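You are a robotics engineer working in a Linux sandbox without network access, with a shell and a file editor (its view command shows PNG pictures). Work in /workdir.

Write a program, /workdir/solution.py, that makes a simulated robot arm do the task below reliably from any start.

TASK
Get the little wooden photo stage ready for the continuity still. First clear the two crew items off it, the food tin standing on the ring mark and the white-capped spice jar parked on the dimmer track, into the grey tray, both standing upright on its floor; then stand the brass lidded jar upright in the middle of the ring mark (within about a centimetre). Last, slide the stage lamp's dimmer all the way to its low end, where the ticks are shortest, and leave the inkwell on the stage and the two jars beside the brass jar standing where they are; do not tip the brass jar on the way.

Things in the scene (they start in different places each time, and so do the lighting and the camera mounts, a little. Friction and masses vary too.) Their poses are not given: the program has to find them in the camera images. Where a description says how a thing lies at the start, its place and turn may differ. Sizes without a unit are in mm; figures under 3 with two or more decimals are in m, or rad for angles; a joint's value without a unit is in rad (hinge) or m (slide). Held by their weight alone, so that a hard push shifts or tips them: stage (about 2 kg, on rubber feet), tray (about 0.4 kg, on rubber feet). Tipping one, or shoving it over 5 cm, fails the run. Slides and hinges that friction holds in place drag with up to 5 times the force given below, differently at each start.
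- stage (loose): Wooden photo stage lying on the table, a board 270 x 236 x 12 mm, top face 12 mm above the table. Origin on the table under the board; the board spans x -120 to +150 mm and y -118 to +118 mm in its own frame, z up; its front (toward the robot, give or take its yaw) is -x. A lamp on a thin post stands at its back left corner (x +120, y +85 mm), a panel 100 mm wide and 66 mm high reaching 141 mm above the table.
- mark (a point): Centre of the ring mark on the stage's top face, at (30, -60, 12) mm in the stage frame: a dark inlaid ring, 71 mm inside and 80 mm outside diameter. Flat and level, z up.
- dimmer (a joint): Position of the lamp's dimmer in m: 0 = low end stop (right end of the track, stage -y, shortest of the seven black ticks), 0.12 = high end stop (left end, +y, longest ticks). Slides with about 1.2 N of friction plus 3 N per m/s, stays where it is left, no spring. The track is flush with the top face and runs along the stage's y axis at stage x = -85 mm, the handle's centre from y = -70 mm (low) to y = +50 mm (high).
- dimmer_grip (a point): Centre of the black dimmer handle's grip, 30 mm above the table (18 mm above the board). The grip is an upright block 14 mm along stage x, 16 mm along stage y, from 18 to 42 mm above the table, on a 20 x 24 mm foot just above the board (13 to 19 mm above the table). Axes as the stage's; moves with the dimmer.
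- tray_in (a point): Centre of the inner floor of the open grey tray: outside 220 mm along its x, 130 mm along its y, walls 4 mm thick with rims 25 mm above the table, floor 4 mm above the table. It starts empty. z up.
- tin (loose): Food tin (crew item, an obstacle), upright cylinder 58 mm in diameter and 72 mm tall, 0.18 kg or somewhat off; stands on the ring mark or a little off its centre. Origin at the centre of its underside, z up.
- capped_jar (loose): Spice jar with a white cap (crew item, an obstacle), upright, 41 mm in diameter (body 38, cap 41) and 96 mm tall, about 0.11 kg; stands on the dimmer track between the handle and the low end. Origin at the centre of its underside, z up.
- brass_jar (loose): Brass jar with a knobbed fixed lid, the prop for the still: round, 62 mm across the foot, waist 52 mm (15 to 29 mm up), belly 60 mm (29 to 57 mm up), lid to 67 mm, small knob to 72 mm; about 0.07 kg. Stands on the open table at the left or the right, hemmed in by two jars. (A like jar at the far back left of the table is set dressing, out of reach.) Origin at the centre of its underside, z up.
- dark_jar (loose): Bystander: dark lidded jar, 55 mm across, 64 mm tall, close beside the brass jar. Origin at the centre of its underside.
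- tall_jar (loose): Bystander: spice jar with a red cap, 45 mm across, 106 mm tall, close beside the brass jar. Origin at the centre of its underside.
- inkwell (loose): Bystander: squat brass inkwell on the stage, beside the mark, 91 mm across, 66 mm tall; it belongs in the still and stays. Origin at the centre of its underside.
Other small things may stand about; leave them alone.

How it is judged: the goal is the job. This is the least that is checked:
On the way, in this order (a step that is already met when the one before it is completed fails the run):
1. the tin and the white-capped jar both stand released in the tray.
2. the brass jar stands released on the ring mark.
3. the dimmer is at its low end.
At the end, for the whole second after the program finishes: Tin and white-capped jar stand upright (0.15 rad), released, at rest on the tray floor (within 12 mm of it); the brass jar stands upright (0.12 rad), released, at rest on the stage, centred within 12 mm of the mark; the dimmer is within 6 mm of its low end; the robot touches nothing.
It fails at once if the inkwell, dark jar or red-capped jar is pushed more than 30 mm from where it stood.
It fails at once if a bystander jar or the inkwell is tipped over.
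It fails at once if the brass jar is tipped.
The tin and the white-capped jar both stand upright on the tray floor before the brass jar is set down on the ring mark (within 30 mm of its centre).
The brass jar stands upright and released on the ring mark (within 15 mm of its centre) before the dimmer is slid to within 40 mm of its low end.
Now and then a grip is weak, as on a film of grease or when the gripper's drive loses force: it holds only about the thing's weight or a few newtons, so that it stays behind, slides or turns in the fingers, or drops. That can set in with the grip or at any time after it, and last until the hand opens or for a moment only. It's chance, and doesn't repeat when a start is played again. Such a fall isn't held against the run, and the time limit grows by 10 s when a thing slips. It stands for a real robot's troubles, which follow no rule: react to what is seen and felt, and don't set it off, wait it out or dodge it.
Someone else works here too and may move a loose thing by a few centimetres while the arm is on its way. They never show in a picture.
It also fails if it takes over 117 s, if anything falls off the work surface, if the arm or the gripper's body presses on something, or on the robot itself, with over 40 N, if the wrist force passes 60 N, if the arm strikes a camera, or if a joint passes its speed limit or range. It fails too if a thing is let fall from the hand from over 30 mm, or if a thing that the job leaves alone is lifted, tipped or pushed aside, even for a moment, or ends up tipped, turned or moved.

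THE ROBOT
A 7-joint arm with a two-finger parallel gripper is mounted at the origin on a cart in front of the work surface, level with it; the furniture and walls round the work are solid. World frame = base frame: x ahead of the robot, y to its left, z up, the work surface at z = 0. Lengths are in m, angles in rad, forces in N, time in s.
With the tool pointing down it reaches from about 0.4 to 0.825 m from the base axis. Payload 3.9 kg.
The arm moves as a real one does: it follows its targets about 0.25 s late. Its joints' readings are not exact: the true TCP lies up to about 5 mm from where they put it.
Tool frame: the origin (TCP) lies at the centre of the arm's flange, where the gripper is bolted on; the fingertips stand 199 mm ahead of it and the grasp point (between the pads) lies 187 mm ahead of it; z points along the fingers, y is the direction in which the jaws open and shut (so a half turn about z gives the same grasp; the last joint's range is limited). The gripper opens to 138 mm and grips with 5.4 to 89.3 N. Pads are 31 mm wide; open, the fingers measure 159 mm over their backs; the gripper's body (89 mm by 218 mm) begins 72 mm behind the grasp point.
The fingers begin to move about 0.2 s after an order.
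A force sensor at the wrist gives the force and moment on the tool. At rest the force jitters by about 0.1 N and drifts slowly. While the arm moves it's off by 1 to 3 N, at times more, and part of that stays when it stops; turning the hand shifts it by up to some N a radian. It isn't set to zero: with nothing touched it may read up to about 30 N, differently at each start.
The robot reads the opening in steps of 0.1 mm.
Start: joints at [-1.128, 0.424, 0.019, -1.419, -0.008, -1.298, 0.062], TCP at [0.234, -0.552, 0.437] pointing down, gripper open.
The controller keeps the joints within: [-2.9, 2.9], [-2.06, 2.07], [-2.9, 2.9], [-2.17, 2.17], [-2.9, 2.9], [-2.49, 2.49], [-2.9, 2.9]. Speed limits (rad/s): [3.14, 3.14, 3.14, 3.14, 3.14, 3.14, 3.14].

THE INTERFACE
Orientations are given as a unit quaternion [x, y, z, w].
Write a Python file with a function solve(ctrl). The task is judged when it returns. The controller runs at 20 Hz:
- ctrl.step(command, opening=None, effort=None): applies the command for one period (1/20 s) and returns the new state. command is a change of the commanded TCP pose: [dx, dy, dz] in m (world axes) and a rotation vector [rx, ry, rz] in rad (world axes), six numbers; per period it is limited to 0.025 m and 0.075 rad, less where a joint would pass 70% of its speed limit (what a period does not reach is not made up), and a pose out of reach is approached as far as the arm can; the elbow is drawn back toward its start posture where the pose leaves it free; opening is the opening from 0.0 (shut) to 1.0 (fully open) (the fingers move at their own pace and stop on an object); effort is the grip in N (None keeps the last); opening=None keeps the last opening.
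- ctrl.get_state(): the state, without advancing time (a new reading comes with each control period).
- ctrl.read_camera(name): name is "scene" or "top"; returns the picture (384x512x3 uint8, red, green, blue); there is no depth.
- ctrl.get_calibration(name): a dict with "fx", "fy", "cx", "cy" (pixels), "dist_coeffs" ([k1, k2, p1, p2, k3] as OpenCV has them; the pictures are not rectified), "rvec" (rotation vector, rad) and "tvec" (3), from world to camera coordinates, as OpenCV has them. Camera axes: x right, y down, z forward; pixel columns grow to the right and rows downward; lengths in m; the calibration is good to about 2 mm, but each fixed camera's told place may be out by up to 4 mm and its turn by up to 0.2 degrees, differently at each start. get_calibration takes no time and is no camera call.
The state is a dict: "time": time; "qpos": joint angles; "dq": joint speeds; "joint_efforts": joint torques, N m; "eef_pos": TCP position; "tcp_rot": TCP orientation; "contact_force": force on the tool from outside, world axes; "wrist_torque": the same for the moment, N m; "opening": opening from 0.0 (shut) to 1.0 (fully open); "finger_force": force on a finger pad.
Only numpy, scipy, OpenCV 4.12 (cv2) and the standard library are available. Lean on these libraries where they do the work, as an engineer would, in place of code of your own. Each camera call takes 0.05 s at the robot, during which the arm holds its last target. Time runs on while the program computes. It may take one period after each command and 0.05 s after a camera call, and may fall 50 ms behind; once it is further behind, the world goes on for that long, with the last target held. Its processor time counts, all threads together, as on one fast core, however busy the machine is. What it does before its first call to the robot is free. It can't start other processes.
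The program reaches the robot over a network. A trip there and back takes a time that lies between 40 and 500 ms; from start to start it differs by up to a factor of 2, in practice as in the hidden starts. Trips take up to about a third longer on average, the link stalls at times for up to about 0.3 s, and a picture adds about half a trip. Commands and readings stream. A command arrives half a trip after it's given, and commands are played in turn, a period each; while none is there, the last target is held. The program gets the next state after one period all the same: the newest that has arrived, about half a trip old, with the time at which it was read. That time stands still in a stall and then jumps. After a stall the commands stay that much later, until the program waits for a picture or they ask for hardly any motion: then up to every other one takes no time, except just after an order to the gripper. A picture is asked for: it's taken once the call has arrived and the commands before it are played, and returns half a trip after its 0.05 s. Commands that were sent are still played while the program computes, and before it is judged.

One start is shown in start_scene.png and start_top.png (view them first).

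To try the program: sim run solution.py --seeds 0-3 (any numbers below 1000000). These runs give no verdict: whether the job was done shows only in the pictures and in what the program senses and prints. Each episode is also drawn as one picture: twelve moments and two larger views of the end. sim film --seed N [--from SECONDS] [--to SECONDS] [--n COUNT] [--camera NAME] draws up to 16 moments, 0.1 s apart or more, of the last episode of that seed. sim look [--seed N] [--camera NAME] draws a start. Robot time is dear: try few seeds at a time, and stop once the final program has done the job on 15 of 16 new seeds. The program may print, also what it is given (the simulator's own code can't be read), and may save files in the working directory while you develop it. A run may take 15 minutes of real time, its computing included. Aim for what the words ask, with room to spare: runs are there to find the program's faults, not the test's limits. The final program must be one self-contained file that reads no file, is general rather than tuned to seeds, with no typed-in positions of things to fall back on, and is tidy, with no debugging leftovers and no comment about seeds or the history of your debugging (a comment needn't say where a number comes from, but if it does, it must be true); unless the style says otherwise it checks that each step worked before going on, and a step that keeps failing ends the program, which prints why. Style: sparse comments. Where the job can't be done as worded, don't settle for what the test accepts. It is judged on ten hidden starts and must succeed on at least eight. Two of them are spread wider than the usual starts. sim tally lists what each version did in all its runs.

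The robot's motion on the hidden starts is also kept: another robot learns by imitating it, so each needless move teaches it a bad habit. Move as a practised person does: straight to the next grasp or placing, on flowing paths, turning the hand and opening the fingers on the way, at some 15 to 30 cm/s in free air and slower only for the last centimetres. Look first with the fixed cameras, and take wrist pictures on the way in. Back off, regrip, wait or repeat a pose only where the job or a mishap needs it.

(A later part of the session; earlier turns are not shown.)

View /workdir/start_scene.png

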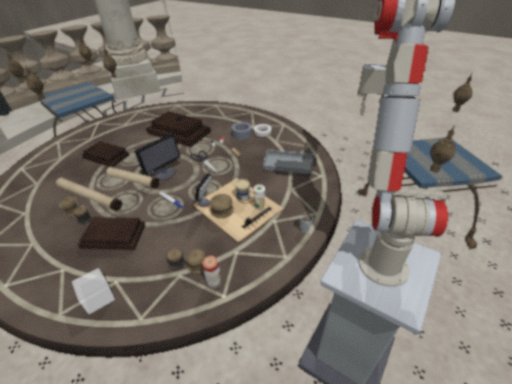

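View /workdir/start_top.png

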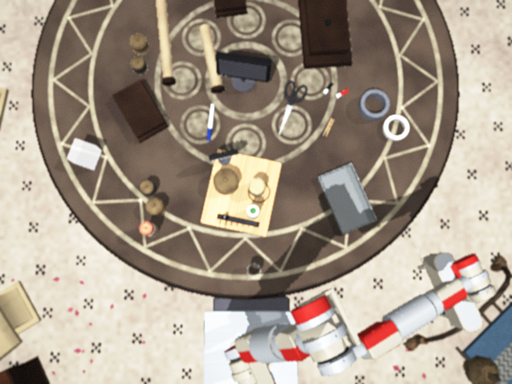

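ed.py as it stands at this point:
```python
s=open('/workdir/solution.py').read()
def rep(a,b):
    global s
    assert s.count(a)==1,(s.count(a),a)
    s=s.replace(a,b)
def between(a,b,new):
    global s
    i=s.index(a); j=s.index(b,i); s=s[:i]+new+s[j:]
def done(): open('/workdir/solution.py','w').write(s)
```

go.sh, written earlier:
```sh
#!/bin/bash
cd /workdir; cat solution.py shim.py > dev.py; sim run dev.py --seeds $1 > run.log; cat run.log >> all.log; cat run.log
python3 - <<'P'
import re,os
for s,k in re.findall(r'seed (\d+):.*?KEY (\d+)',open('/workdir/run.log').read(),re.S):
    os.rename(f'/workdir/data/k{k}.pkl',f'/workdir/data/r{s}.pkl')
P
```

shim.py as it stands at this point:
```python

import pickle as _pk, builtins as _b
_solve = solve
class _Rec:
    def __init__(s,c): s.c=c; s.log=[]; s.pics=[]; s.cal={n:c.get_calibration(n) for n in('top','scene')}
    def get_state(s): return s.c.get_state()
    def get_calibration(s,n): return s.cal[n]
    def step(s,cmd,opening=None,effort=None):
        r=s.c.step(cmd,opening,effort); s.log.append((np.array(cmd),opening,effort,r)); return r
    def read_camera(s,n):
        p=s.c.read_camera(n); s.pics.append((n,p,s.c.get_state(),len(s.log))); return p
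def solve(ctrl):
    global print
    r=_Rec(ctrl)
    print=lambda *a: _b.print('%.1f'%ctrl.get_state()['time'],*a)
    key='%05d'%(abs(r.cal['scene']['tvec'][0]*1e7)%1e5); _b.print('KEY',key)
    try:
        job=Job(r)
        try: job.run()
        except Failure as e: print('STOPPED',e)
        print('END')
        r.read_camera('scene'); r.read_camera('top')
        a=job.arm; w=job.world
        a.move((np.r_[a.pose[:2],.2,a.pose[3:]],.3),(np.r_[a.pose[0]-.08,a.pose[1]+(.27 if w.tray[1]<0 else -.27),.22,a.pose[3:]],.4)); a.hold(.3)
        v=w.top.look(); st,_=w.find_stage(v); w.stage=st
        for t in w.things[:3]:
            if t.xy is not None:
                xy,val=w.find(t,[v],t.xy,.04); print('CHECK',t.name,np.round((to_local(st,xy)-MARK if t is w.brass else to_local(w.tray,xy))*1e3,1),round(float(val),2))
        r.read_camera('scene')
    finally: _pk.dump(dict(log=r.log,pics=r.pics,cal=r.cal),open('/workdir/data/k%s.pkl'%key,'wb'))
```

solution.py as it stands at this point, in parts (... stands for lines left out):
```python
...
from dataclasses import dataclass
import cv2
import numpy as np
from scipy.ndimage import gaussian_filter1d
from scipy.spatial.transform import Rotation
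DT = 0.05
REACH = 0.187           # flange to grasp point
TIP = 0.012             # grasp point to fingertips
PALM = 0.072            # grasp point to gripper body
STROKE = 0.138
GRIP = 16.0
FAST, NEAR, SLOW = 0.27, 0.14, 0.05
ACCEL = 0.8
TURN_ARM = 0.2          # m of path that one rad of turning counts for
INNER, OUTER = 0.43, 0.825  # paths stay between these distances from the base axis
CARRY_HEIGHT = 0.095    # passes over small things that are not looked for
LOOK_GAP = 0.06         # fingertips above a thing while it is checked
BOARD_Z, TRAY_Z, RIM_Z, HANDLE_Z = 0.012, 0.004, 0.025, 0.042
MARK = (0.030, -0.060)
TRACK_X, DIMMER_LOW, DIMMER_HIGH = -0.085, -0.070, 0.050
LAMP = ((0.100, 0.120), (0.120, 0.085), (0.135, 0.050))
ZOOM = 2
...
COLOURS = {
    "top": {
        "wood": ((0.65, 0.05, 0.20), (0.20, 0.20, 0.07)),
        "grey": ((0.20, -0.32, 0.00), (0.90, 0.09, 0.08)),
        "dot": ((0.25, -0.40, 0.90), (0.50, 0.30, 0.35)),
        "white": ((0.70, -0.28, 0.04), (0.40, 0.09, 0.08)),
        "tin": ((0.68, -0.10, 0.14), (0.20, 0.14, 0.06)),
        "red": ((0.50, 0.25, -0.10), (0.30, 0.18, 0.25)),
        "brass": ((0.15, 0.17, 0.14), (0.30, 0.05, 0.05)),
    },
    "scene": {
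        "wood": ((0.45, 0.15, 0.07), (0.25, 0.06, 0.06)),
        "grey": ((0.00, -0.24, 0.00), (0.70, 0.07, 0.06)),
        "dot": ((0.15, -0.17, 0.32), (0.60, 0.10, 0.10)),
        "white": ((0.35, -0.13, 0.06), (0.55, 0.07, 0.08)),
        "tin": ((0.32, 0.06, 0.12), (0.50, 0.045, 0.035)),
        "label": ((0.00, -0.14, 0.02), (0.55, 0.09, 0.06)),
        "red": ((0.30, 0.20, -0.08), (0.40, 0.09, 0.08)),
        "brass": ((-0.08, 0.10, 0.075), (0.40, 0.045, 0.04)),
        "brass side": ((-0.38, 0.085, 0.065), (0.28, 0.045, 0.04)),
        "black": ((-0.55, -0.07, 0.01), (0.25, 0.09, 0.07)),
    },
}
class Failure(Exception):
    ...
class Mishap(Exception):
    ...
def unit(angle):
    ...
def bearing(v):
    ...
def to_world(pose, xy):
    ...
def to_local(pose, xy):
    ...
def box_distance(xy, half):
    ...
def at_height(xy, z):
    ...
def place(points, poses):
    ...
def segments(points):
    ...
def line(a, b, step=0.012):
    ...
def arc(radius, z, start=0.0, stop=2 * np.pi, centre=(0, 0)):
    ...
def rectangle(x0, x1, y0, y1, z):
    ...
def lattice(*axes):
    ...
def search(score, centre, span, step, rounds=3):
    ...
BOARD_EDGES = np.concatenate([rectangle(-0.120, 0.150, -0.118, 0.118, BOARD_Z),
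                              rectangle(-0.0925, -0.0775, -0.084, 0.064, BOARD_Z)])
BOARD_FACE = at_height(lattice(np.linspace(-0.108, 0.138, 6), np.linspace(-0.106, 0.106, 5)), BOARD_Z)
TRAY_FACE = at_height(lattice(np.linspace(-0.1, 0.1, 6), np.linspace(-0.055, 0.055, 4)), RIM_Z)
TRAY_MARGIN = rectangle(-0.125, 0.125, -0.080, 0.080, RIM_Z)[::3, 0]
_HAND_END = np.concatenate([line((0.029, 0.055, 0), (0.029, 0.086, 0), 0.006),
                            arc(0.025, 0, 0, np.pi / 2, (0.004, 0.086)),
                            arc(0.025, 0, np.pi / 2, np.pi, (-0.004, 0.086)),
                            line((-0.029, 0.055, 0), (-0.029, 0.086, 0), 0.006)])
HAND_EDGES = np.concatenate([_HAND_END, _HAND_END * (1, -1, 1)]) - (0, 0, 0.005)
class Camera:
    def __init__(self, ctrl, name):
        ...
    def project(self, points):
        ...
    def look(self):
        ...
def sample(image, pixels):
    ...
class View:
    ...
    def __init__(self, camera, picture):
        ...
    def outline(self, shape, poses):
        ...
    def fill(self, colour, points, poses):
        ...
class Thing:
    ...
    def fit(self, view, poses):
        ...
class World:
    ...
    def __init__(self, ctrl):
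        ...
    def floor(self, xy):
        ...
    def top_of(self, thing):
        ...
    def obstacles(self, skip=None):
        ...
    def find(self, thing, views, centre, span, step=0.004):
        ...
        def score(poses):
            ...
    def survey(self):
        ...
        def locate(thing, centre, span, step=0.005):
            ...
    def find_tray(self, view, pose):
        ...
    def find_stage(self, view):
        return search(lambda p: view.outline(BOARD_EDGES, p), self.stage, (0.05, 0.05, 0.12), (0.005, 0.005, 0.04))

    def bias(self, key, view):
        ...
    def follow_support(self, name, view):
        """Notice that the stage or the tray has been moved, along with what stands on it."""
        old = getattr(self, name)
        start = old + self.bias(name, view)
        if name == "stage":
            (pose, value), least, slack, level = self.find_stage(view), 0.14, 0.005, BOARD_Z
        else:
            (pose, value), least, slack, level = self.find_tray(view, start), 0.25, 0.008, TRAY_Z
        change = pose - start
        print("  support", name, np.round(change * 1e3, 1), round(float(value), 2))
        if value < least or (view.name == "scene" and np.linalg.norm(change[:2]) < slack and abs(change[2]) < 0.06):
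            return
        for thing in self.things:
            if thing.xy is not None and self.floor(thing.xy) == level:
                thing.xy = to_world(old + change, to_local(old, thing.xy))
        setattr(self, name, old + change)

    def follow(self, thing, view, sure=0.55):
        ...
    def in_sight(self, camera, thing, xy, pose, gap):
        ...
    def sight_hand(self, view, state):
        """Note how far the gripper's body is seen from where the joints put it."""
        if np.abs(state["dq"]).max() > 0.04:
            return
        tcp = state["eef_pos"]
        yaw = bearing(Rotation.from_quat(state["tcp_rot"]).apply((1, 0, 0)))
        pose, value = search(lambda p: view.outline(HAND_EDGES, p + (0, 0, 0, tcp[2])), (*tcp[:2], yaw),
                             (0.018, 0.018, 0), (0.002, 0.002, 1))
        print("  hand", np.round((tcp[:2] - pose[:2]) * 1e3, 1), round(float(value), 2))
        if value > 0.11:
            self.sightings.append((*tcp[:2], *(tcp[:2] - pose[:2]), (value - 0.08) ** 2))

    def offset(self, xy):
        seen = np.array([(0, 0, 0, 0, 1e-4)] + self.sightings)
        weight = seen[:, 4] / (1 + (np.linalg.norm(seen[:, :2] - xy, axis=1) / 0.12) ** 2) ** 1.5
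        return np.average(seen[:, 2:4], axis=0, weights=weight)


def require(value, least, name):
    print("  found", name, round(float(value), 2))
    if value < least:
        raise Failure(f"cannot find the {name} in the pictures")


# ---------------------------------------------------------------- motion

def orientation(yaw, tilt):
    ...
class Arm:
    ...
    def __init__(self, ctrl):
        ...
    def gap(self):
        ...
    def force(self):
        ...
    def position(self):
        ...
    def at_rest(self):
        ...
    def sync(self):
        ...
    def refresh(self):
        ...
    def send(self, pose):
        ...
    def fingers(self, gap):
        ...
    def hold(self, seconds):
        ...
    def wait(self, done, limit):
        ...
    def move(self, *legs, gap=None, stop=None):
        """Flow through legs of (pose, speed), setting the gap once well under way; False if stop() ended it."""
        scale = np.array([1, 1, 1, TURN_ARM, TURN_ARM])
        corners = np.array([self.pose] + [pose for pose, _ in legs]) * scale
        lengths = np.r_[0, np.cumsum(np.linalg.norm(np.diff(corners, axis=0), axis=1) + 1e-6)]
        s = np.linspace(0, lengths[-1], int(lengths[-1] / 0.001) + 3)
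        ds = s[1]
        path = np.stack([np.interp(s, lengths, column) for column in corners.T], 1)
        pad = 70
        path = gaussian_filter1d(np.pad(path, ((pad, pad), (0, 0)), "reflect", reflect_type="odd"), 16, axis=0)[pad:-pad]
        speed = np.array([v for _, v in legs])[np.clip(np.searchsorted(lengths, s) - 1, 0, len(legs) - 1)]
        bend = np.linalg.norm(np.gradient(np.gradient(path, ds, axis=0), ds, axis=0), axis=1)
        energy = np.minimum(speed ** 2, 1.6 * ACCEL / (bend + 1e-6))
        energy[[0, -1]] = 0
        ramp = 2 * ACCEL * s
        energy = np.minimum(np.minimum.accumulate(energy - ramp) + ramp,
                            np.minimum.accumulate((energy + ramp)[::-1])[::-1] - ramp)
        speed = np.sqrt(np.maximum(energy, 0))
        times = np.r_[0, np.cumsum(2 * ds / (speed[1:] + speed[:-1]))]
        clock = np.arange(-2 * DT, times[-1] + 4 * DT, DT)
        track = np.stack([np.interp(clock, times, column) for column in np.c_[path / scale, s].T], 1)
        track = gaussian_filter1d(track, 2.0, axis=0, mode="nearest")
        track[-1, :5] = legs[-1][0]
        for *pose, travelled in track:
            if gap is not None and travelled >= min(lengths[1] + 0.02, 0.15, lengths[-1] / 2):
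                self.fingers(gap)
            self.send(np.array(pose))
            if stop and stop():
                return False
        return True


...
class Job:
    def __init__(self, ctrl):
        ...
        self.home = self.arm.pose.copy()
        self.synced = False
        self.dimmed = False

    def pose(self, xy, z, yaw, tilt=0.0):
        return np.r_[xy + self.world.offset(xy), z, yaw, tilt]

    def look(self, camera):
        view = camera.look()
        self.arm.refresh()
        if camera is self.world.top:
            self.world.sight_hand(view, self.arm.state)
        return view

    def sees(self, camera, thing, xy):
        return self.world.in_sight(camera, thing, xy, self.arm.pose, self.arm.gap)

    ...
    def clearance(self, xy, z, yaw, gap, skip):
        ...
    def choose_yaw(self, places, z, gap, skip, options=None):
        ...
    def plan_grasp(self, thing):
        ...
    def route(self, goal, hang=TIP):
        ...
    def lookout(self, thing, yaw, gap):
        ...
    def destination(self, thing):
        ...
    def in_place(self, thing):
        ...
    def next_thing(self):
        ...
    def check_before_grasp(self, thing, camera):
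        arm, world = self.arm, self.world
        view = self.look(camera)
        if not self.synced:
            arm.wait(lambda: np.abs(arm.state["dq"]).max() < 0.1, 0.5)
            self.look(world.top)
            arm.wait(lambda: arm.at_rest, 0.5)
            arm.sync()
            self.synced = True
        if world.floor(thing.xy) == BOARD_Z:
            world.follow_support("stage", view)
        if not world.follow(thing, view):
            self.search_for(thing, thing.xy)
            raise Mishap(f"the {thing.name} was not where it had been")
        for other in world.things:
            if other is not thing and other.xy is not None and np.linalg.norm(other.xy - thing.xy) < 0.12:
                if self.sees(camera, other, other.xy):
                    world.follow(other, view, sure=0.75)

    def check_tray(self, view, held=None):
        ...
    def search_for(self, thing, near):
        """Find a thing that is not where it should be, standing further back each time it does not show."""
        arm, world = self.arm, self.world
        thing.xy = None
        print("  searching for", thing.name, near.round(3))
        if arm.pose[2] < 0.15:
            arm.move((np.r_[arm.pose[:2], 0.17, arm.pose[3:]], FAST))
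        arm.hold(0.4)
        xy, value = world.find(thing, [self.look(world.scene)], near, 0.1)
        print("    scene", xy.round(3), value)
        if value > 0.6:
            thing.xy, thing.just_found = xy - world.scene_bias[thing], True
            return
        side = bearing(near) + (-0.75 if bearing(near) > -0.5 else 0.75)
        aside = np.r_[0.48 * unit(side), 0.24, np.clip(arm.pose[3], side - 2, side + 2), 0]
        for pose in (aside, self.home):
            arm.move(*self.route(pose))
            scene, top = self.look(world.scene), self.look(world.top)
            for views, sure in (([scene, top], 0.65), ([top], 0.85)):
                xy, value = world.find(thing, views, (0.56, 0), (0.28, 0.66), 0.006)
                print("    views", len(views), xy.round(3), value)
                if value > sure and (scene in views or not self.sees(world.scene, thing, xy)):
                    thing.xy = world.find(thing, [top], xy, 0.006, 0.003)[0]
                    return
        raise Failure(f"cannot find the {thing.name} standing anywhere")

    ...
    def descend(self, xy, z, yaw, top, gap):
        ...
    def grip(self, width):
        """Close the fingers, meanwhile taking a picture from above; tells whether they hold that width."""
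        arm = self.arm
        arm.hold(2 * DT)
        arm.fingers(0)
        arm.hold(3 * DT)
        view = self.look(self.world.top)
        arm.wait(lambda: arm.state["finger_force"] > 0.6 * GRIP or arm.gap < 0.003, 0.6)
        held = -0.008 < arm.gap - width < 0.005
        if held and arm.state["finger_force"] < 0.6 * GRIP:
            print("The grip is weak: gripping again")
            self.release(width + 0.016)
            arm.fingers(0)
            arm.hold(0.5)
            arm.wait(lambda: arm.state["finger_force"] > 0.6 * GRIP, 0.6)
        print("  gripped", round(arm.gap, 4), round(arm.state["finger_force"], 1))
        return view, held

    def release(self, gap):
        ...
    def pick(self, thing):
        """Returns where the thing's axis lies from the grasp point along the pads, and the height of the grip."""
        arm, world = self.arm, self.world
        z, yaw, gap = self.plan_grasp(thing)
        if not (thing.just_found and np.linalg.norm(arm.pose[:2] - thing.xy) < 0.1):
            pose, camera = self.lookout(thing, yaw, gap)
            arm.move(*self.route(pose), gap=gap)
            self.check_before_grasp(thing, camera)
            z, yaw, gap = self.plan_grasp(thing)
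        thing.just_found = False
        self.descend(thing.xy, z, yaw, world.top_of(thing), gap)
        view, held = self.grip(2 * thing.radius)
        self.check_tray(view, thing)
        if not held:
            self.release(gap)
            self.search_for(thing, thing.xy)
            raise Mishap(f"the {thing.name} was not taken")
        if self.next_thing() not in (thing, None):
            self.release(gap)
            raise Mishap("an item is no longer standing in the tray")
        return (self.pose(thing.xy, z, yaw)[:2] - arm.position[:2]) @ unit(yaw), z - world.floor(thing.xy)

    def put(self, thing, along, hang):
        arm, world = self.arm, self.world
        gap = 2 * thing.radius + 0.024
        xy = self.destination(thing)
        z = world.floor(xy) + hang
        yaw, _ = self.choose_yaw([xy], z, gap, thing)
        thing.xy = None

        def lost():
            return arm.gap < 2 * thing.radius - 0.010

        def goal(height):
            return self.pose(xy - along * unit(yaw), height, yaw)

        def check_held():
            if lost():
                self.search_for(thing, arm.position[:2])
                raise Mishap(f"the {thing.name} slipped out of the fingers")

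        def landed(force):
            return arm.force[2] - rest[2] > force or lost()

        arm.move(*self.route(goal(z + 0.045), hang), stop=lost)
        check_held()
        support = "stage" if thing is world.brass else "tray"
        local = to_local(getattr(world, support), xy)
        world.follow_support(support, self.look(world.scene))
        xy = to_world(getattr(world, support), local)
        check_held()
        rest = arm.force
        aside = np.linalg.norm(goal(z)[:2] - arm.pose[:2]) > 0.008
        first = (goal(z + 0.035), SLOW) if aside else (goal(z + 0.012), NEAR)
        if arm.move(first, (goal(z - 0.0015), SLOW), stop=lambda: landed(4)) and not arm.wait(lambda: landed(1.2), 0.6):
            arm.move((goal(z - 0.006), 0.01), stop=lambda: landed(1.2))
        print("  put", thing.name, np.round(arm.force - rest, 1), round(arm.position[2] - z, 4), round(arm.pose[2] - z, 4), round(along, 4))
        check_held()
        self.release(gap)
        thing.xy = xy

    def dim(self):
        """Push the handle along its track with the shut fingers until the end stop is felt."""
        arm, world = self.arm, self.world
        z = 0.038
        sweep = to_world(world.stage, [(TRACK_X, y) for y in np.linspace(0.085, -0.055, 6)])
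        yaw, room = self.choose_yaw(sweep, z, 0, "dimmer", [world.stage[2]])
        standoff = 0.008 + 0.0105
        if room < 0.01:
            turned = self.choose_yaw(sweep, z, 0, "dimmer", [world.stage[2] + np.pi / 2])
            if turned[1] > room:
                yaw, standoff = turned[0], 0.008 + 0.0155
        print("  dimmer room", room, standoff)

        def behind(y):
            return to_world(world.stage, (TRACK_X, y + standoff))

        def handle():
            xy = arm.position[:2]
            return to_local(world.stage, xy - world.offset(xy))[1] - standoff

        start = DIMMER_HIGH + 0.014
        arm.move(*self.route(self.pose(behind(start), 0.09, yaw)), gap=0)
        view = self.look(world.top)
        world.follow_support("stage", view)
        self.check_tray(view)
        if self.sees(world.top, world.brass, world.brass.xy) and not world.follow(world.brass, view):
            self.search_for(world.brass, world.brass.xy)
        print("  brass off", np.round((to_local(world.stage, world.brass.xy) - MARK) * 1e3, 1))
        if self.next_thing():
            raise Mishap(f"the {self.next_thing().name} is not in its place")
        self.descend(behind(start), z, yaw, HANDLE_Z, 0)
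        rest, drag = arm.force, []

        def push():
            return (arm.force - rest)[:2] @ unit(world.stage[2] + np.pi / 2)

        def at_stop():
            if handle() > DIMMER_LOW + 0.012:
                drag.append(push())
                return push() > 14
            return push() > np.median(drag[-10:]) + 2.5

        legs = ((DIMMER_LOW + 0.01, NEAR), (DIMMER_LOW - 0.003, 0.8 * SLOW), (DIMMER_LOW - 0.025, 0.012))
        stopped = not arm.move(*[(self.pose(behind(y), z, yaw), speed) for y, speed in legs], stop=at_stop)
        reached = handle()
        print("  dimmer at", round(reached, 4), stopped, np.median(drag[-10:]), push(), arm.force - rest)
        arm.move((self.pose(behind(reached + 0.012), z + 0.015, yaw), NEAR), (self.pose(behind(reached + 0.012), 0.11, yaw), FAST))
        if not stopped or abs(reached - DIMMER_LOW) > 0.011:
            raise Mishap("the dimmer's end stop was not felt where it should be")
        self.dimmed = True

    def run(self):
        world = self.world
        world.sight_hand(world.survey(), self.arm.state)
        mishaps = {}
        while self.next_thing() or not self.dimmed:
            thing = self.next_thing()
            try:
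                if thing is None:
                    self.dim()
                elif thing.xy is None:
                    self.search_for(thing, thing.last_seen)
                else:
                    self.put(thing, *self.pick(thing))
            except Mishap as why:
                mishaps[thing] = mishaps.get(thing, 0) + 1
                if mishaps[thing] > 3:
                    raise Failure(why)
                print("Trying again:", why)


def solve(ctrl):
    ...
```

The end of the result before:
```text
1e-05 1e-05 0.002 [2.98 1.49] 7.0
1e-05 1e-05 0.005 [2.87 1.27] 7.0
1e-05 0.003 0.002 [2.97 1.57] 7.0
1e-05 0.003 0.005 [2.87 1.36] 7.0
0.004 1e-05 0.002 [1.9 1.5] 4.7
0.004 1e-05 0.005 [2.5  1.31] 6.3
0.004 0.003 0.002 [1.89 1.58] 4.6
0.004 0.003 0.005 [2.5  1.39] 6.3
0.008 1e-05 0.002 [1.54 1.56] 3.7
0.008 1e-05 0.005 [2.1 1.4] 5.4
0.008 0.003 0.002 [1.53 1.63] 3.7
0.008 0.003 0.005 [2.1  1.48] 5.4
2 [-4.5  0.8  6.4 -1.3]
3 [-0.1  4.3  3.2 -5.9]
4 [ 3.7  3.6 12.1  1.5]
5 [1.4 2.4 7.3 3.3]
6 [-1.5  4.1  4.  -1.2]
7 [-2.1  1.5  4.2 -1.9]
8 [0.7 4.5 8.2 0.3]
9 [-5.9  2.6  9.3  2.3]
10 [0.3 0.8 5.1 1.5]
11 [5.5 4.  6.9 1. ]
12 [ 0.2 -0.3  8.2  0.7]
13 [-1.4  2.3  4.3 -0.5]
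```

```bash
cd /workdir; python3 - <<'E'
from ed import *
rep('''        if np.abs(state["dq"]).max() > 0.04:
            return
''','')
rep("(value - 0.08) ** 2))","0.0002 / (value - 0.08)))")
between("    def offset(self","\n\ndef require",'''    def offset(self, xy):
        """A small shift and turn fitted to the sightings, trusting the near and clear ones most."""
        rows = [np.c_[np.eye(3) / 0.012, np.zeros(3)]]
        for x, y, dx, dy, error in self.sightings:
            rx, ry = x - xy[0], y - xy[1]
            rows.append(np.array([[1, 0, -ry, dx], [0, 1, rx, dy]]) / np.hypot(error, 0.002 * np.hypot(rx, ry)))
        rows = np.concatenate(rows)
        return np.linalg.lstsq(rows[:, :3], rows[:, 3], rcond=None)[0][:2]
''')
rep('''    def look(self, camera):
        view = camera.look()
        self.arm.refresh()
        if camera is self.world.top:
            self.world.sight_hand(view, self.arm.state)
        return view
''','''    def look(self, camera):
        view = camera.look()
        self.arm.refresh()
        return view
''')
rep("            self.look(world.top)\n","            world.sight_hand(self.look(world.top), arm.state)\n")
rep("        view = self.look(self.world.top)\n","        view = self.look(self.world.top)\n        self.world.sight_hand(view, arm.state)\n")
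rep("min(lengths[1] + 0.02, 0.15, lengths[-1] / 2)","min(0.14, 0.7 * lengths[-1])")
rep("self.find_stage(view), 0.14, 0.005","self.find_stage(view), 0.18, 0.005")
rep("(0.05, 0.05, 0.12), (0.005, 0.005, 0.04)","(0.05, 0.05, 0.2), (0.005, 0.005, 0.05)")
rep("Returns where the thing's axis lies from the grasp point along the pads, and the height of the grip.","Returns where the thing's foot is in the hand: sideways in the hand's axes, and how far down.")
rep('''        return (self.pose(thing.xy, z, yaw)[:2] - arm.position[:2]) @ unit(yaw), z - world.floor(thing.xy)''','''        # Closing centres the thing between the jaws partly by leaning it, so its foot keeps some of that offset.
        foot = to_local(np.r_[arm.position[:2], yaw], self.pose(thing.xy, z, yaw)[:2])
        print("  foot", foot * 1e3)
        return foot * (1, 0.5), z - world.floor(thing.xy)''')
rep("def put(self, thing, along, hang)","def put(self, thing, foot, hang)")
rep("self.pose(xy - along * unit(yaw), height, yaw)","self.pose(to_world(np.r_[xy, yaw], -foot), height, yaw)")
rep('''        def landed(force):
            return arm.force[2] - rest[2] > force or lost()''','''        def landed():
            return arm.force[2] - rest[2] > (1.2 if arm.position[2] < z + 0.003 else 4) or lost()''')
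rep('''stop=lambda: landed(4)) and not arm.wait(lambda: landed(1.2), 0.6):
            arm.move((goal(z - 0.006), 0.01), stop=lambda: landed(1.2))''','''stop=landed) and not arm.wait(landed, 0.6):
            arm.move((goal(z - 0.006), 0.01), stop=landed)''')
rep("round(along, 4))",'"yaw-stage", round(yaw - world.stage[2], 2))')
between("    def dim(self):","    def run(self",'''    def check_stage(self):
        """Look from above at all that has been set in place; raises if something is no longer there."""
        world = self.world
        view = self.look(world.top)
        world.follow_support("stage", view)
        self.check_tray(view)
        if self.sees(world.top, world.brass, world.brass.xy) and not world.follow(world.brass, view):
            self.search_for(world.brass, world.brass.xy)
        print("  brass off", np.round((to_local(world.stage, world.brass.xy) - MARK) * 1e3, 1))
        if self.next_thing():
            raise Mishap(f"the {self.next_thing().name} is not in its place")

    def dim(self):
        """Push the handle along its track with the shut fingers until the end stop is felt."""
        arm, world = self.arm, self.world
        start, z_start, z_end = DIMMER_HIGH + 0.012, 0.044, 0.035
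        sweep = to_world(world.stage, [(TRACK_X, y) for y in np.linspace(0.085, -0.055, 6)])
        yaw, room = self.choose_yaw(sweep, z_end, 0, "dimmer", [world.stage[2]])
        standoff = 0.008 + 0.0105
        if room < 0.01:
            turned = self.choose_yaw(sweep, z_end, 0, "dimmer", [world.stage[2] + np.pi / 2])
            if turned[1] > room:
                yaw, standoff = turned[0], 0.008 + 0.0155
        print("  dimmer room", room, standoff)

        def behind(y):
            return to_world(world.stage, (TRACK_X, y + standoff))

        def handle(position):
            return to_local(world.stage, position[:2] - world.offset(position[:2]))[1] - standoff

        def push():
            return (arm.force - rest)[:2] @ unit(world.stage[2] + np.pi / 2)

        def at_stop():
            y = handle(arm.position)
            if y > DIMMER_LOW + 0.010:
                drag.append(push())
                return push() > 14
            return push() > np.median(drag[-10:]) + 2.0 or y < DIMMER_LOW - 0.005

        arm.move(*self.route(self.pose(behind(start), 0.09, yaw)), gap=0)
        self.check_stage()
        self.descend(behind(start), z_start, yaw, HANDLE_Z, 0)
        rest, drag = arm.force, [0.0]
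        # The path sinks as it goes, so that the fingers' friction holds the stage down rather than lifting it.
        legs = ((DIMMER_LOW + 0.012, z_end + 0.003, 0.09), (DIMMER_LOW - 0.002, z_end + 0.001, 0.04),
                (DIMMER_LOW - 0.020, z_end, 0.011))
        arm.move(*[(self.pose(behind(y), z, yaw), speed) for y, z, speed in legs], stop=at_stop)
        end, pressed = arm.position, push() > 1.5
        print("  dimmer at", round(handle(end), 4), np.median(drag[-10:]), push(), arm.force - rest, handle(arm.pose))
        clear = behind(handle(end) + 0.008)
        arm.move((self.pose(clear, z_end + 0.004, yaw), SLOW), (self.pose(clear, 0.11, yaw), FAST))
        self.check_stage()
        if not pressed or abs(handle(end) - DIMMER_LOW) > (0.005 if handle(end) > DIMMER_LOW else 0.01):
            raise Mishap("the dimmer's end stop was not felt where it should be")
        self.dimmed = True

''')
done()
s=open('shim.py').read()
s=s.replace("st,_=w.find_stage(v);","st,_=w.find_stage(v); print('CHECK stage',np.round((st-job.stage0)*1e3,1));").replace("        try: job.run()","        _sv=job.world.survey\n        def sv():\n            v=_sv(); job.stage0=job.world.stage.copy(); return v\n        job.world.survey=sv\n        try: job.run()").replace("        r.read_camera('scene'); r.read_camera('top')\n","")
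open('shim.py','w').write(s)
E
./go.sh 3,7,12,14-17 | grep -v "found\|support\|clearance\|track top [wt]"
```

```text
seed 3: ran (49.4 s, 1.08 s of it while the program computed)
  peaks (forces smoothed over 0.04 s; joint_speed as a share of its limit): {'wrist_N': 21.41, 'joint_speed': 0.31}; upsets: ['tray was moved 25 mm at 9.1 s']
  printed:
    KEY 70033
    1.1   hand [2. 6.] 0.25
    4.6   hand [1.3 7.3] 0.29
    4.7   track scene white-capped jar [-0.4  0.9] 0.73 0.73
    4.7   track scene tin [ 0.4 -0.4] 1.04 1.04
    6.6   hand [0.4 6.7] 0.31
    6.7   gripped 0.04 17.4
    6.7   foot [ 0.17807982 -1.14859854]
    12.9   put white-capped jar [0.2 0.1 1.9] 0.0001 -0.0015 yaw-stage -0.45
    17.4   track scene tin [1.3 0.4] 0.74 0.74
    17.4   track scene inkwell [-1.3  2.7] 0.97 0.97
    19.3   hand [0.  7.6] 0.33
    19.4   gripped 0.0572 16.0
    19.4   foot [ 0.28658157 -1.03594776]
    24.9   put tin [-0.3 -0.1  1.6] 0.0001 -0.0015 yaw-stage -1.41
    29.6   track scene brass jar [-3.6  9.3] 0.67 0.67
    29.6   track scene dark jar [-5.8 -4. ] 0.54 0.55
    31.5   hand [2.4 7.6] 0.41
    31.6   gripped 0.0561 16.1
    31.6   foot [ 0.33988543 -0.20201092]
    36.1   put brass jar [-0.4  0.3  4. ] 0.0008 -0.0015 yaw-stage -1.67
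    36.6   dimmer room 0.05349999999999998 0.018500000000000003
    39.6   track top brass jar [0.4 0. ] 1.38 1.38
    39.7   brass off [ 0.4 -0. ]
    43.3   dimmer at -0.0687 6.568264034976867 9.619930971860796 [-1.29990699  9.55382953 10.21087504] -0.080767681133188
    45.0   brass off [ 0.4 -0. ]
    45.0 END
    47.6 CHECK stage [-0.   0.6 -0. ]
    47.6 CHECK white-capped jar [-45.6   1.9] 1.25
    47.6 CHECK tin [51.8 -3. ] 1.2
    47.6 CHECK brass jar [ 0.7 -0.7] 1.4
seed 7: ran (56.57 s, 1.52 s of it while the program computed)
  peaks (forces smoothed over 0.04 s; joint_speed as a share of its limit): {'wrist_N': 13.65, 'joint_speed': 0.26}
  printed:
    KEY 67722
    1.3   hand [0.7 1.1] 0.37
    5.2   hand [-1.6  0.4] 0.33
    5.2   track scene white-capped jar [-0.9  0.4] 0.61 0.61
    5.2   track scene tin [-0.9 -0.4] 1.09 1.09
    7.3   hand [-2.   1.6] 0.34
    7.4   gripped 0.0396 16.0
    7.4   foot [ 0.32139455 -0.03308415]
    12.7   put white-capped jar [-0.4  0.4  2.6] 0.0003 -0.0016 yaw-stage -0.37
    17.2   track scene tin [-2.2 -3.1] 0.81 0.81
    17.2   track scene inkwell [-2.2  1.8] 1.08 1.08
    19.2   hand [-1.8  1.8] 0.42
    19.2   gripped 0.0572 16.0
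    19.2   foot [ 0.33651131 -0.91483977]
    24.1   put tin [-1.4 -0.3  2. ] 0.0004 -0.0015 yaw-stage -0.89
    28.2   track top brass jar [ 0.  -0.4] 1.19 1.19
    28.3   track top dark jar [0. 0.] 1.35 1.35
    31.0   hand [-2.   1.3] 0.34
    31.1   gripped 0.0558 15.8
    31.1   foot [ 0.08160306 -0.85337339]
    35.8   put brass jar [-0.2  0.1  3.5] 0.0006 -0.0015 yaw-stage -1.24
    36.4   dimmer room 0.05349999999999995 0.018500000000000003
    39.3   track top brass jar [ 1.3 -2.2] 1.46 1.46
    39.3   brass off [ 1.7 -1.9]
    42.7   dimmer at -0.0689 3.0410004268356605 5.992958016914541 [1.1397     5.88369183 4.73934075] -0.07801251899165111
    44.6   brass off [ 1.7 -1.9]
    44.6 Trying again: the dimmer's end stop was not felt where it should be
    44.6   dimmer room 0.055220428721478684 0.018500000000000003
    46.4   track top brass jar [0.4 0.4] 1.46 1.46
    46.4   brass off [ 2.1 -1.4]
    49.9   dimmer at -0.0691 -0.10869053330916736 2.828816821951728 [ 0.29238503  2.82088238 -0.69524601] -0.08020420403711206
    51.9   brass off [ 2.1 -1.4]
    51.9 END
    54.6 CHECK stage [-1.1 -6.1 22.2]
    54.6 CHECK white-capped jar [47.4  0.8] 1.46
    54.6 CHECK tin [-44.1  -1. ] 1.28
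    54.6 CHECK brass jar [ 1.9 -1.8] 1.48
seed 12: ran (52.12 s, 1.48 s of it while the program computed)
  peaks (forces smoothed over 0.04 s; joint_speed as a share of its limit): {'wrist_N': 14.85, 'joint_speed': 0.27}
  printed:
    KEY 00864
    0.9   hand [ 4.4 -3.1] 0.28
    5.0   hand [-0.4 -0.7] 0.33
    5.0   track scene white-capped jar [0.  0.9] 0.93 0.93
    5.1   track scene tin [-1.3  0. ] 1.02 1.02
    7.0   hand [-0.9 -0.9] 0.33
    7.1   gripped 0.0393 16.0
    7.1   foot [0.66768282 0.04395898]
    11.3   put white-capped jar [-0.9  0.2  1.7] 0.0002 -0.0015 yaw-stage -0.94
    14.6   track scene tin [ 0.4 -1.3] 1.02 1.02
    16.3   hand [-0.7  0.2] 0.35
    16.4   gripped 0.0572 16.0
    16.4   foot [ 0.21514971 -1.44604229]
    20.7   put tin [-1.8 -0.4  2.7] 0.0005 -0.0015 yaw-stage -0.94
    25.4   track scene brass jar [0.  3.6] 0.58 0.58
    25.4   track scene dark jar [-0.4  0.4] 0.65 0.65
    27.3   hand [3.3 1.3] 0.3
    27.4   gripped 0.0561 15.8
    27.4   foot [ 0.11327501 -0.4557058 ]
    32.3   put brass jar [-0.3 -0.7  1.3] 0.0028 -0.0015 yaw-stage -1.64
    32.8   dimmer room 0.053499999999999936 0.018500000000000003
    35.8   track top brass jar [-0.4 -4. ] 1.32 1.32
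    35.8   brass off [ 0.5 -4. ]
    39.5   dimmer at -0.0702 4.624608375157124 6.807294004175435 [-0.03879386  6.99493629  6.22675334] -0.08185228250611008
    41.4   brass off [ 0.5 -4. ]
    41.4 Trying again: the dimmer's end stop was not felt where it should be
    41.4   dimmer room 0.053965846873675366 0.018500000000000003
    43.1   track top brass jar [0.4 0.9] 1.34 1.34
    43.1   brass off [ 0.7 -3. ]
    46.1   dimmer at -0.0683 0.6453704593454435 3.7306574475242282 [-0.7667161   3.97787734  2.84181711] -0.07527463994345057
    47.8   brass off [ 0.7 -3. ]
    47.8 END
    50.5 CHECK stage [-0.6 -5.  16.7]
    50.5 CHECK white-capped jar [-47.4   1.3] 1.35
    50.5 CHECK tin [46.1 -0.8] 1.16
    50.5 CHECK brass jar [ 1.  -3.8] 1.33
seed 14: ran (46.1 s, 1.35 s of it while the program computed)
  peaks (forces smoothed over 0.04 s; joint_speed as a share of its limit): {'wrist_N': 22.59, 'joint_speed': 0.25}
  printed:
    KEY 79518
    1.2   hand [ 2.9 -2.7] 0.25
    4.6   hand [ 4.2 -2. ] 0.23
    4.7   track scene white-capped jar [-0.9  2.2] 0.63 0.63
    4.7   track scene tin [0.4 0.4] 1.06 1.06
    6.8   hand [ 4.9 -3.6] 0.26
    6.8   gripped 0.04 16.0
    6.8   foot [ 1.25393464 -0.37367365]
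    10.9   put white-capped jar [0.3 0.6 4.1] 0.0002 -0.0015 yaw-stage -0.99
    14.0   track scene tin [-0.4 -0.9] 0.76 0.76
    16.0   hand [ 0.7 -3.8] 0.28
    16.0   gripped 0.0572 16.0
    16.0   foot [-0.85251532 -1.67683087]
    19.8   put tin [-0.4  0.2  2.4] 0.0005 -0.0015 yaw-stage -0.99
    25.3   track scene brass jar [-4.9 -7.1] 0.54 0.53
    25.3   track scene red-capped jar [-0.9  0.9] 1.02 1.02
    27.2   hand [ 0.4 -2. ] 0.35
    27.4   gripped 0.0563 15.9
    27.4   foot [-2.99211874 -0.39208653]
    33.3   put brass jar [0.6 1.3 2.6] 0.0005 -0.0015 yaw-stage -0.29
    33.9   dimmer room 0.04898089088009369 0.018500000000000003
    36.4   track top brass jar [3.6 0.9] 1.23 1.23
    36.4   brass off [ 3.7 -0. ]
    39.7   dimmer at -0.0692 1.8561706779341012 5.588125510542264 [0.04413111 5.7820824  5.41782213] -0.07800520635593103
    41.5   brass off [ 3.7 -0. ]
    41.5 END
    44.2 CHECK stage [ 0.6 -0.6 -5.6]
    44.2 CHECK white-capped jar [-47.1   1. ] 1.26
    44.2 CHECK tin [45.7 -0.7] 1.19
    44.2 CHECK brass jar [ 1.9 -0.5] 1.22
seed 15: ran (53.13 s, 1.44 s of it while the program computed)
  peaks (forces smoothed over 0.04 s; joint_speed as a share of its limit): {'wrist_N': 31.39, 'joint_speed': 0.29}
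  printed:
    KEY 76589
    0.9   hand [ 4.4 -1.1] 0.32
    4.7   hand [2. 0.] 0.26
    4.7   track scene white-capped jar [-0.  -0.4] 0.97 0.97
    4.7   track scene tin [0. 0.] 0.99 0.99
    7.0   hand [ 1.3 -1.3] 0.33
    7.0   gripped 0.0396 16.0
    7.0   foot [ 1.33971254 -0.85262388]
    11.2   put white-capped jar [-0.1  0.1  9.3] 0.0058 -0.0015 yaw-stage -0.85
    14.8   track scene tin [-1.3  0. ] 1.01 1.01
    14.8   track scene inkwell [-0.4 -1.8] 0.98 0.98
    16.7   hand [0.9 0. ] 0.23
    16.7   gripped 0.0572 16.0
    16.7   foot [ 0.855004   -1.18553574]
    20.9   put tin [-0.1  0.1  6.8] 0.0026 -0.0015 yaw-stage -1.46
    26.1   track scene brass jar [ 0.  -1.3] 0.82 0.82
    26.1   track scene red-capped jar [0.4 0.4] 0.85 0.85
    28.0   hand [-0.4 -1.6] 0.23
    28.1   gripped 0.0563 15.9
    28.1   foot [ 0.99074331 -0.15891373]
    33.6   put brass jar [-0.6 -0.2  3.2] 0.0006 -0.0015 yaw-stage -1.29
    34.1   dimmer room 0.053499999999999936 0.018500000000000003
    37.1   track top brass jar [-0.4  6.2] 1.18 1.18
    37.1   brass off [-2.4  5.8]
    40.4   dimmer at -0.0685 5.063958270809218 7.317498991099483 [0.77605732 7.45165759 6.89756142] -0.07748032329805762
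    42.2   brass off [-2.4  5.8]
    42.2 Trying again: the dimmer's end stop was not felt where it should be
    42.2   dimmer room 0.0511208145481296 0.018500000000000003
    43.7   track top brass jar [-0.4  0.4] 1.15 1.15
    43.7   brass off [-2.9  6.1]
    47.0   dimmer at -0.0653 0.6524189108297476 3.6651724500104312 [0.28174735 3.74743    0.20147575] -0.07693261549528757
    48.7   brass off [-2.9  6.1]
    48.7 END
    51.4 CHECK stage [-1.1 -5.6 16.7]
    51.4 CHECK white-capped jar [-45.5  -0.5] 1.14
    51.4 CHECK tin [49.7  3.1] 1.0
    51.4 CHECK brass jar [-2.7  5.4] 1.22
seed 16: ran (54.27 s, 1.06 s of it while the program computed)
  peaks (forces smoothed over 0.04 s; joint_speed as a share of its limit): {'wrist_N': 12.65, 'joint_speed': 0.28}; upsets: ['tray was moved 20 mm at 9.1 s']
  printed:
    KEY 47476
    0.9   hand [5.6 4.7] 0.32
    4.8   hand [1.6 5.6] 0.21
    4.8   track scene white-capped jar [-1.3  2.7] 0.9 0.9
    4.8   track scene tin [-0.  0.] 0.98 0.98
    4.8   track scene inkwell [ 0.  -0.4] 1.02 1.02
    6.8   hand [1.3 6. ] 0.22
    6.9   gripped 0.0399 18.2
    6.9   foot [ 0.95173779 -0.50624176]
    12.5   put white-capped jar [ 0.3 -0.6  1.6] 0.0003 -0.0015 yaw-stage -1.41
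    16.4   track scene tin [1.3 0. ] 0.89 0.89
    18.1   hand [0.9 9.6] 0.33
    18.3   gripped 0.0572 16.0
    18.3   foot [-0.98993063 -2.3420693 ]
    23.2   put tin [ 0.1 -0.4  1.8] 0.0004 -0.0015 yaw-stage -1.41
    28.5   track scene brass jar [ -0.9 -11.1] 0.67 0.68
    28.6   track scene dark jar [-1.3  1.8] 0.86 0.86
    28.6   track scene red-capped jar [-1.8 -1.3] 0.82 0.82
    30.4   hand [2.2 5.3] 0.45
    30.6   gripped 0.0554 15.9
    30.6   foot [-0.92568681 -2.12488753]
    35.5   put brass jar [-0.   0.   3.9] 0.0005 -0.0015 yaw-stage -0.1
    36.1   dimmer room 0.053500000000000006 0.018500000000000003
    38.5   track top brass jar [2.7 2.2] 1.32 1.32
    38.5   brass off [2.4 2.5]
    41.8   dimmer at -0.0683 3.889531973530861 6.901925818513331 [0.79926979 6.85626591 4.37921413] -0.07801604218882216
    43.6   brass off [2.4 2.5]
    43.6 Trying again: the dimmer's end stop was not felt where it should be
    43.6   dimmer room 0.05592873830026966 0.018500000000000003
    45.2   track top brass jar [ 0.  -1.3] 1.3 1.3
    45.2   brass off [2.5 1.2]
    48.3   dimmer at -0.0681 0.946927608305487 4.518198950288905 [0.72793656 4.47273956 1.30883252] -0.07527958885407524
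    49.9   brass off [2.5 1.2]
    49.9 END
    52.6 CHECK stage [-0.6 -4.4 22.2]
    52.6 CHECK white-capped jar [46.5  2.5] 1.34
    52.6 CHECK tin [-53.1  -0.7] 1.27
    52.6 CHECK brass jar [1.4 1.6] 1.29
seed 17: ran (54.53 s, 1.16 s of it while the program computed)
  peaks (forces smoothed over 0.04 s; joint_speed as a share of its limit): {'wrist_N': 13.29, 'joint_speed': 0.31}
  printed:
    KEY 46579
    1.2   hand [ 7.8 -0.2] 0.33
    5.1   hand [4.4 1.1] 0.39
    5.1   track scene white-capped jar [0.4 0. ] 0.88 0.88
    5.1   track scene tin [0. 0.] 0.98 0.98
    7.3   hand [4.4 1.8] 0.38
    7.3   gripped 0.04 16.9
    7.3   foot [0.98458615 0.39790721]
    11.9   put white-capped jar [0.2 0.7 3.6] -0.0001 -0.0015 yaw-stage -0.55
    15.5   track scene tin [-1.3  0. ] 0.85 0.85
    15.5   track scene inkwell [1.3 1.3] 1.08 1.08
    17.5   hand [3.6 0.9] 0.3
    17.5   gripped 0.0572 15.8
    17.5   foot [ 0.96686431 -1.0648836 ]
    21.9   put tin [-0.4  1.1  1.6] 0.0005 -0.0015 yaw-stage -1.25
    26.9   track scene brass jar [1.8 0.4] 0.76 0.76
    27.0   track scene dark jar [-0.9 -0.4] 0.87 0.88
    28.9   hand [ 1.8 -1.6] 0.28
    29.0   gripped 0.0558 15.9
    29.0   foot [ 1.4249143  -3.08863718]
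    34.3   put brass jar [-0.6 -0.3  1.6] 0.0001 -0.0015 yaw-stage 0.41
    34.9   dimmer room 0.05349999999999999 0.018500000000000003
    37.4   track top brass jar [0.9 2.7] 1.14 1.14
    37.4   brass off [0.7 2.7]
    40.8   dimmer at -0.0686 3.961680030565769 8.561724136231527 [-1.6409624   8.73922525  5.46438523] -0.07861012257286057
    42.6   brass off [0.7 2.7]
    42.6 Trying again: the dimmer's end stop was not felt where it should be
    42.6   dimmer room 0.054151693067920115 0.018500000000000003
    44.4   track top brass jar [-0.4  0.9] 1.14 1.14
    44.4   brass off [0.1 3.6]
    48.0   dimmer at -0.0687 0.10684325490144189 2.8013351187174678 [-0.24782146  2.8286251   2.18117469] -0.08135021841003792
    50.0   brass off [0.1 3.6]
    50.0 END
    52.7 CHECK stage [ 0.6 -7.2 33.3]
    52.7 CHECK white-capped jar [-48.3   2.5] 1.34
    52.7 CHECK tin [44.  2.] 0.99
    52.7 CHECK brass jar [-3.9  4.5] 1.1
seed 3 drawn, picture: /workdir/pics/film_50_3.png
seed 7 drawn, picture: /workdir/pics/film_50_7.png
seed 12 drawn, picture: /workdir/pics/film_50_12.png
seed 14 drawn, picture: /workdir/pics/film_50_14.png
seed 15 drawn, picture: /workdir/pics/film_50_15.png
seed 16 drawn, picture: /workdir/pics/film_50_16.png
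seed 17 drawn, picture: /workdir/pics/film_50_17.png
7 run
```

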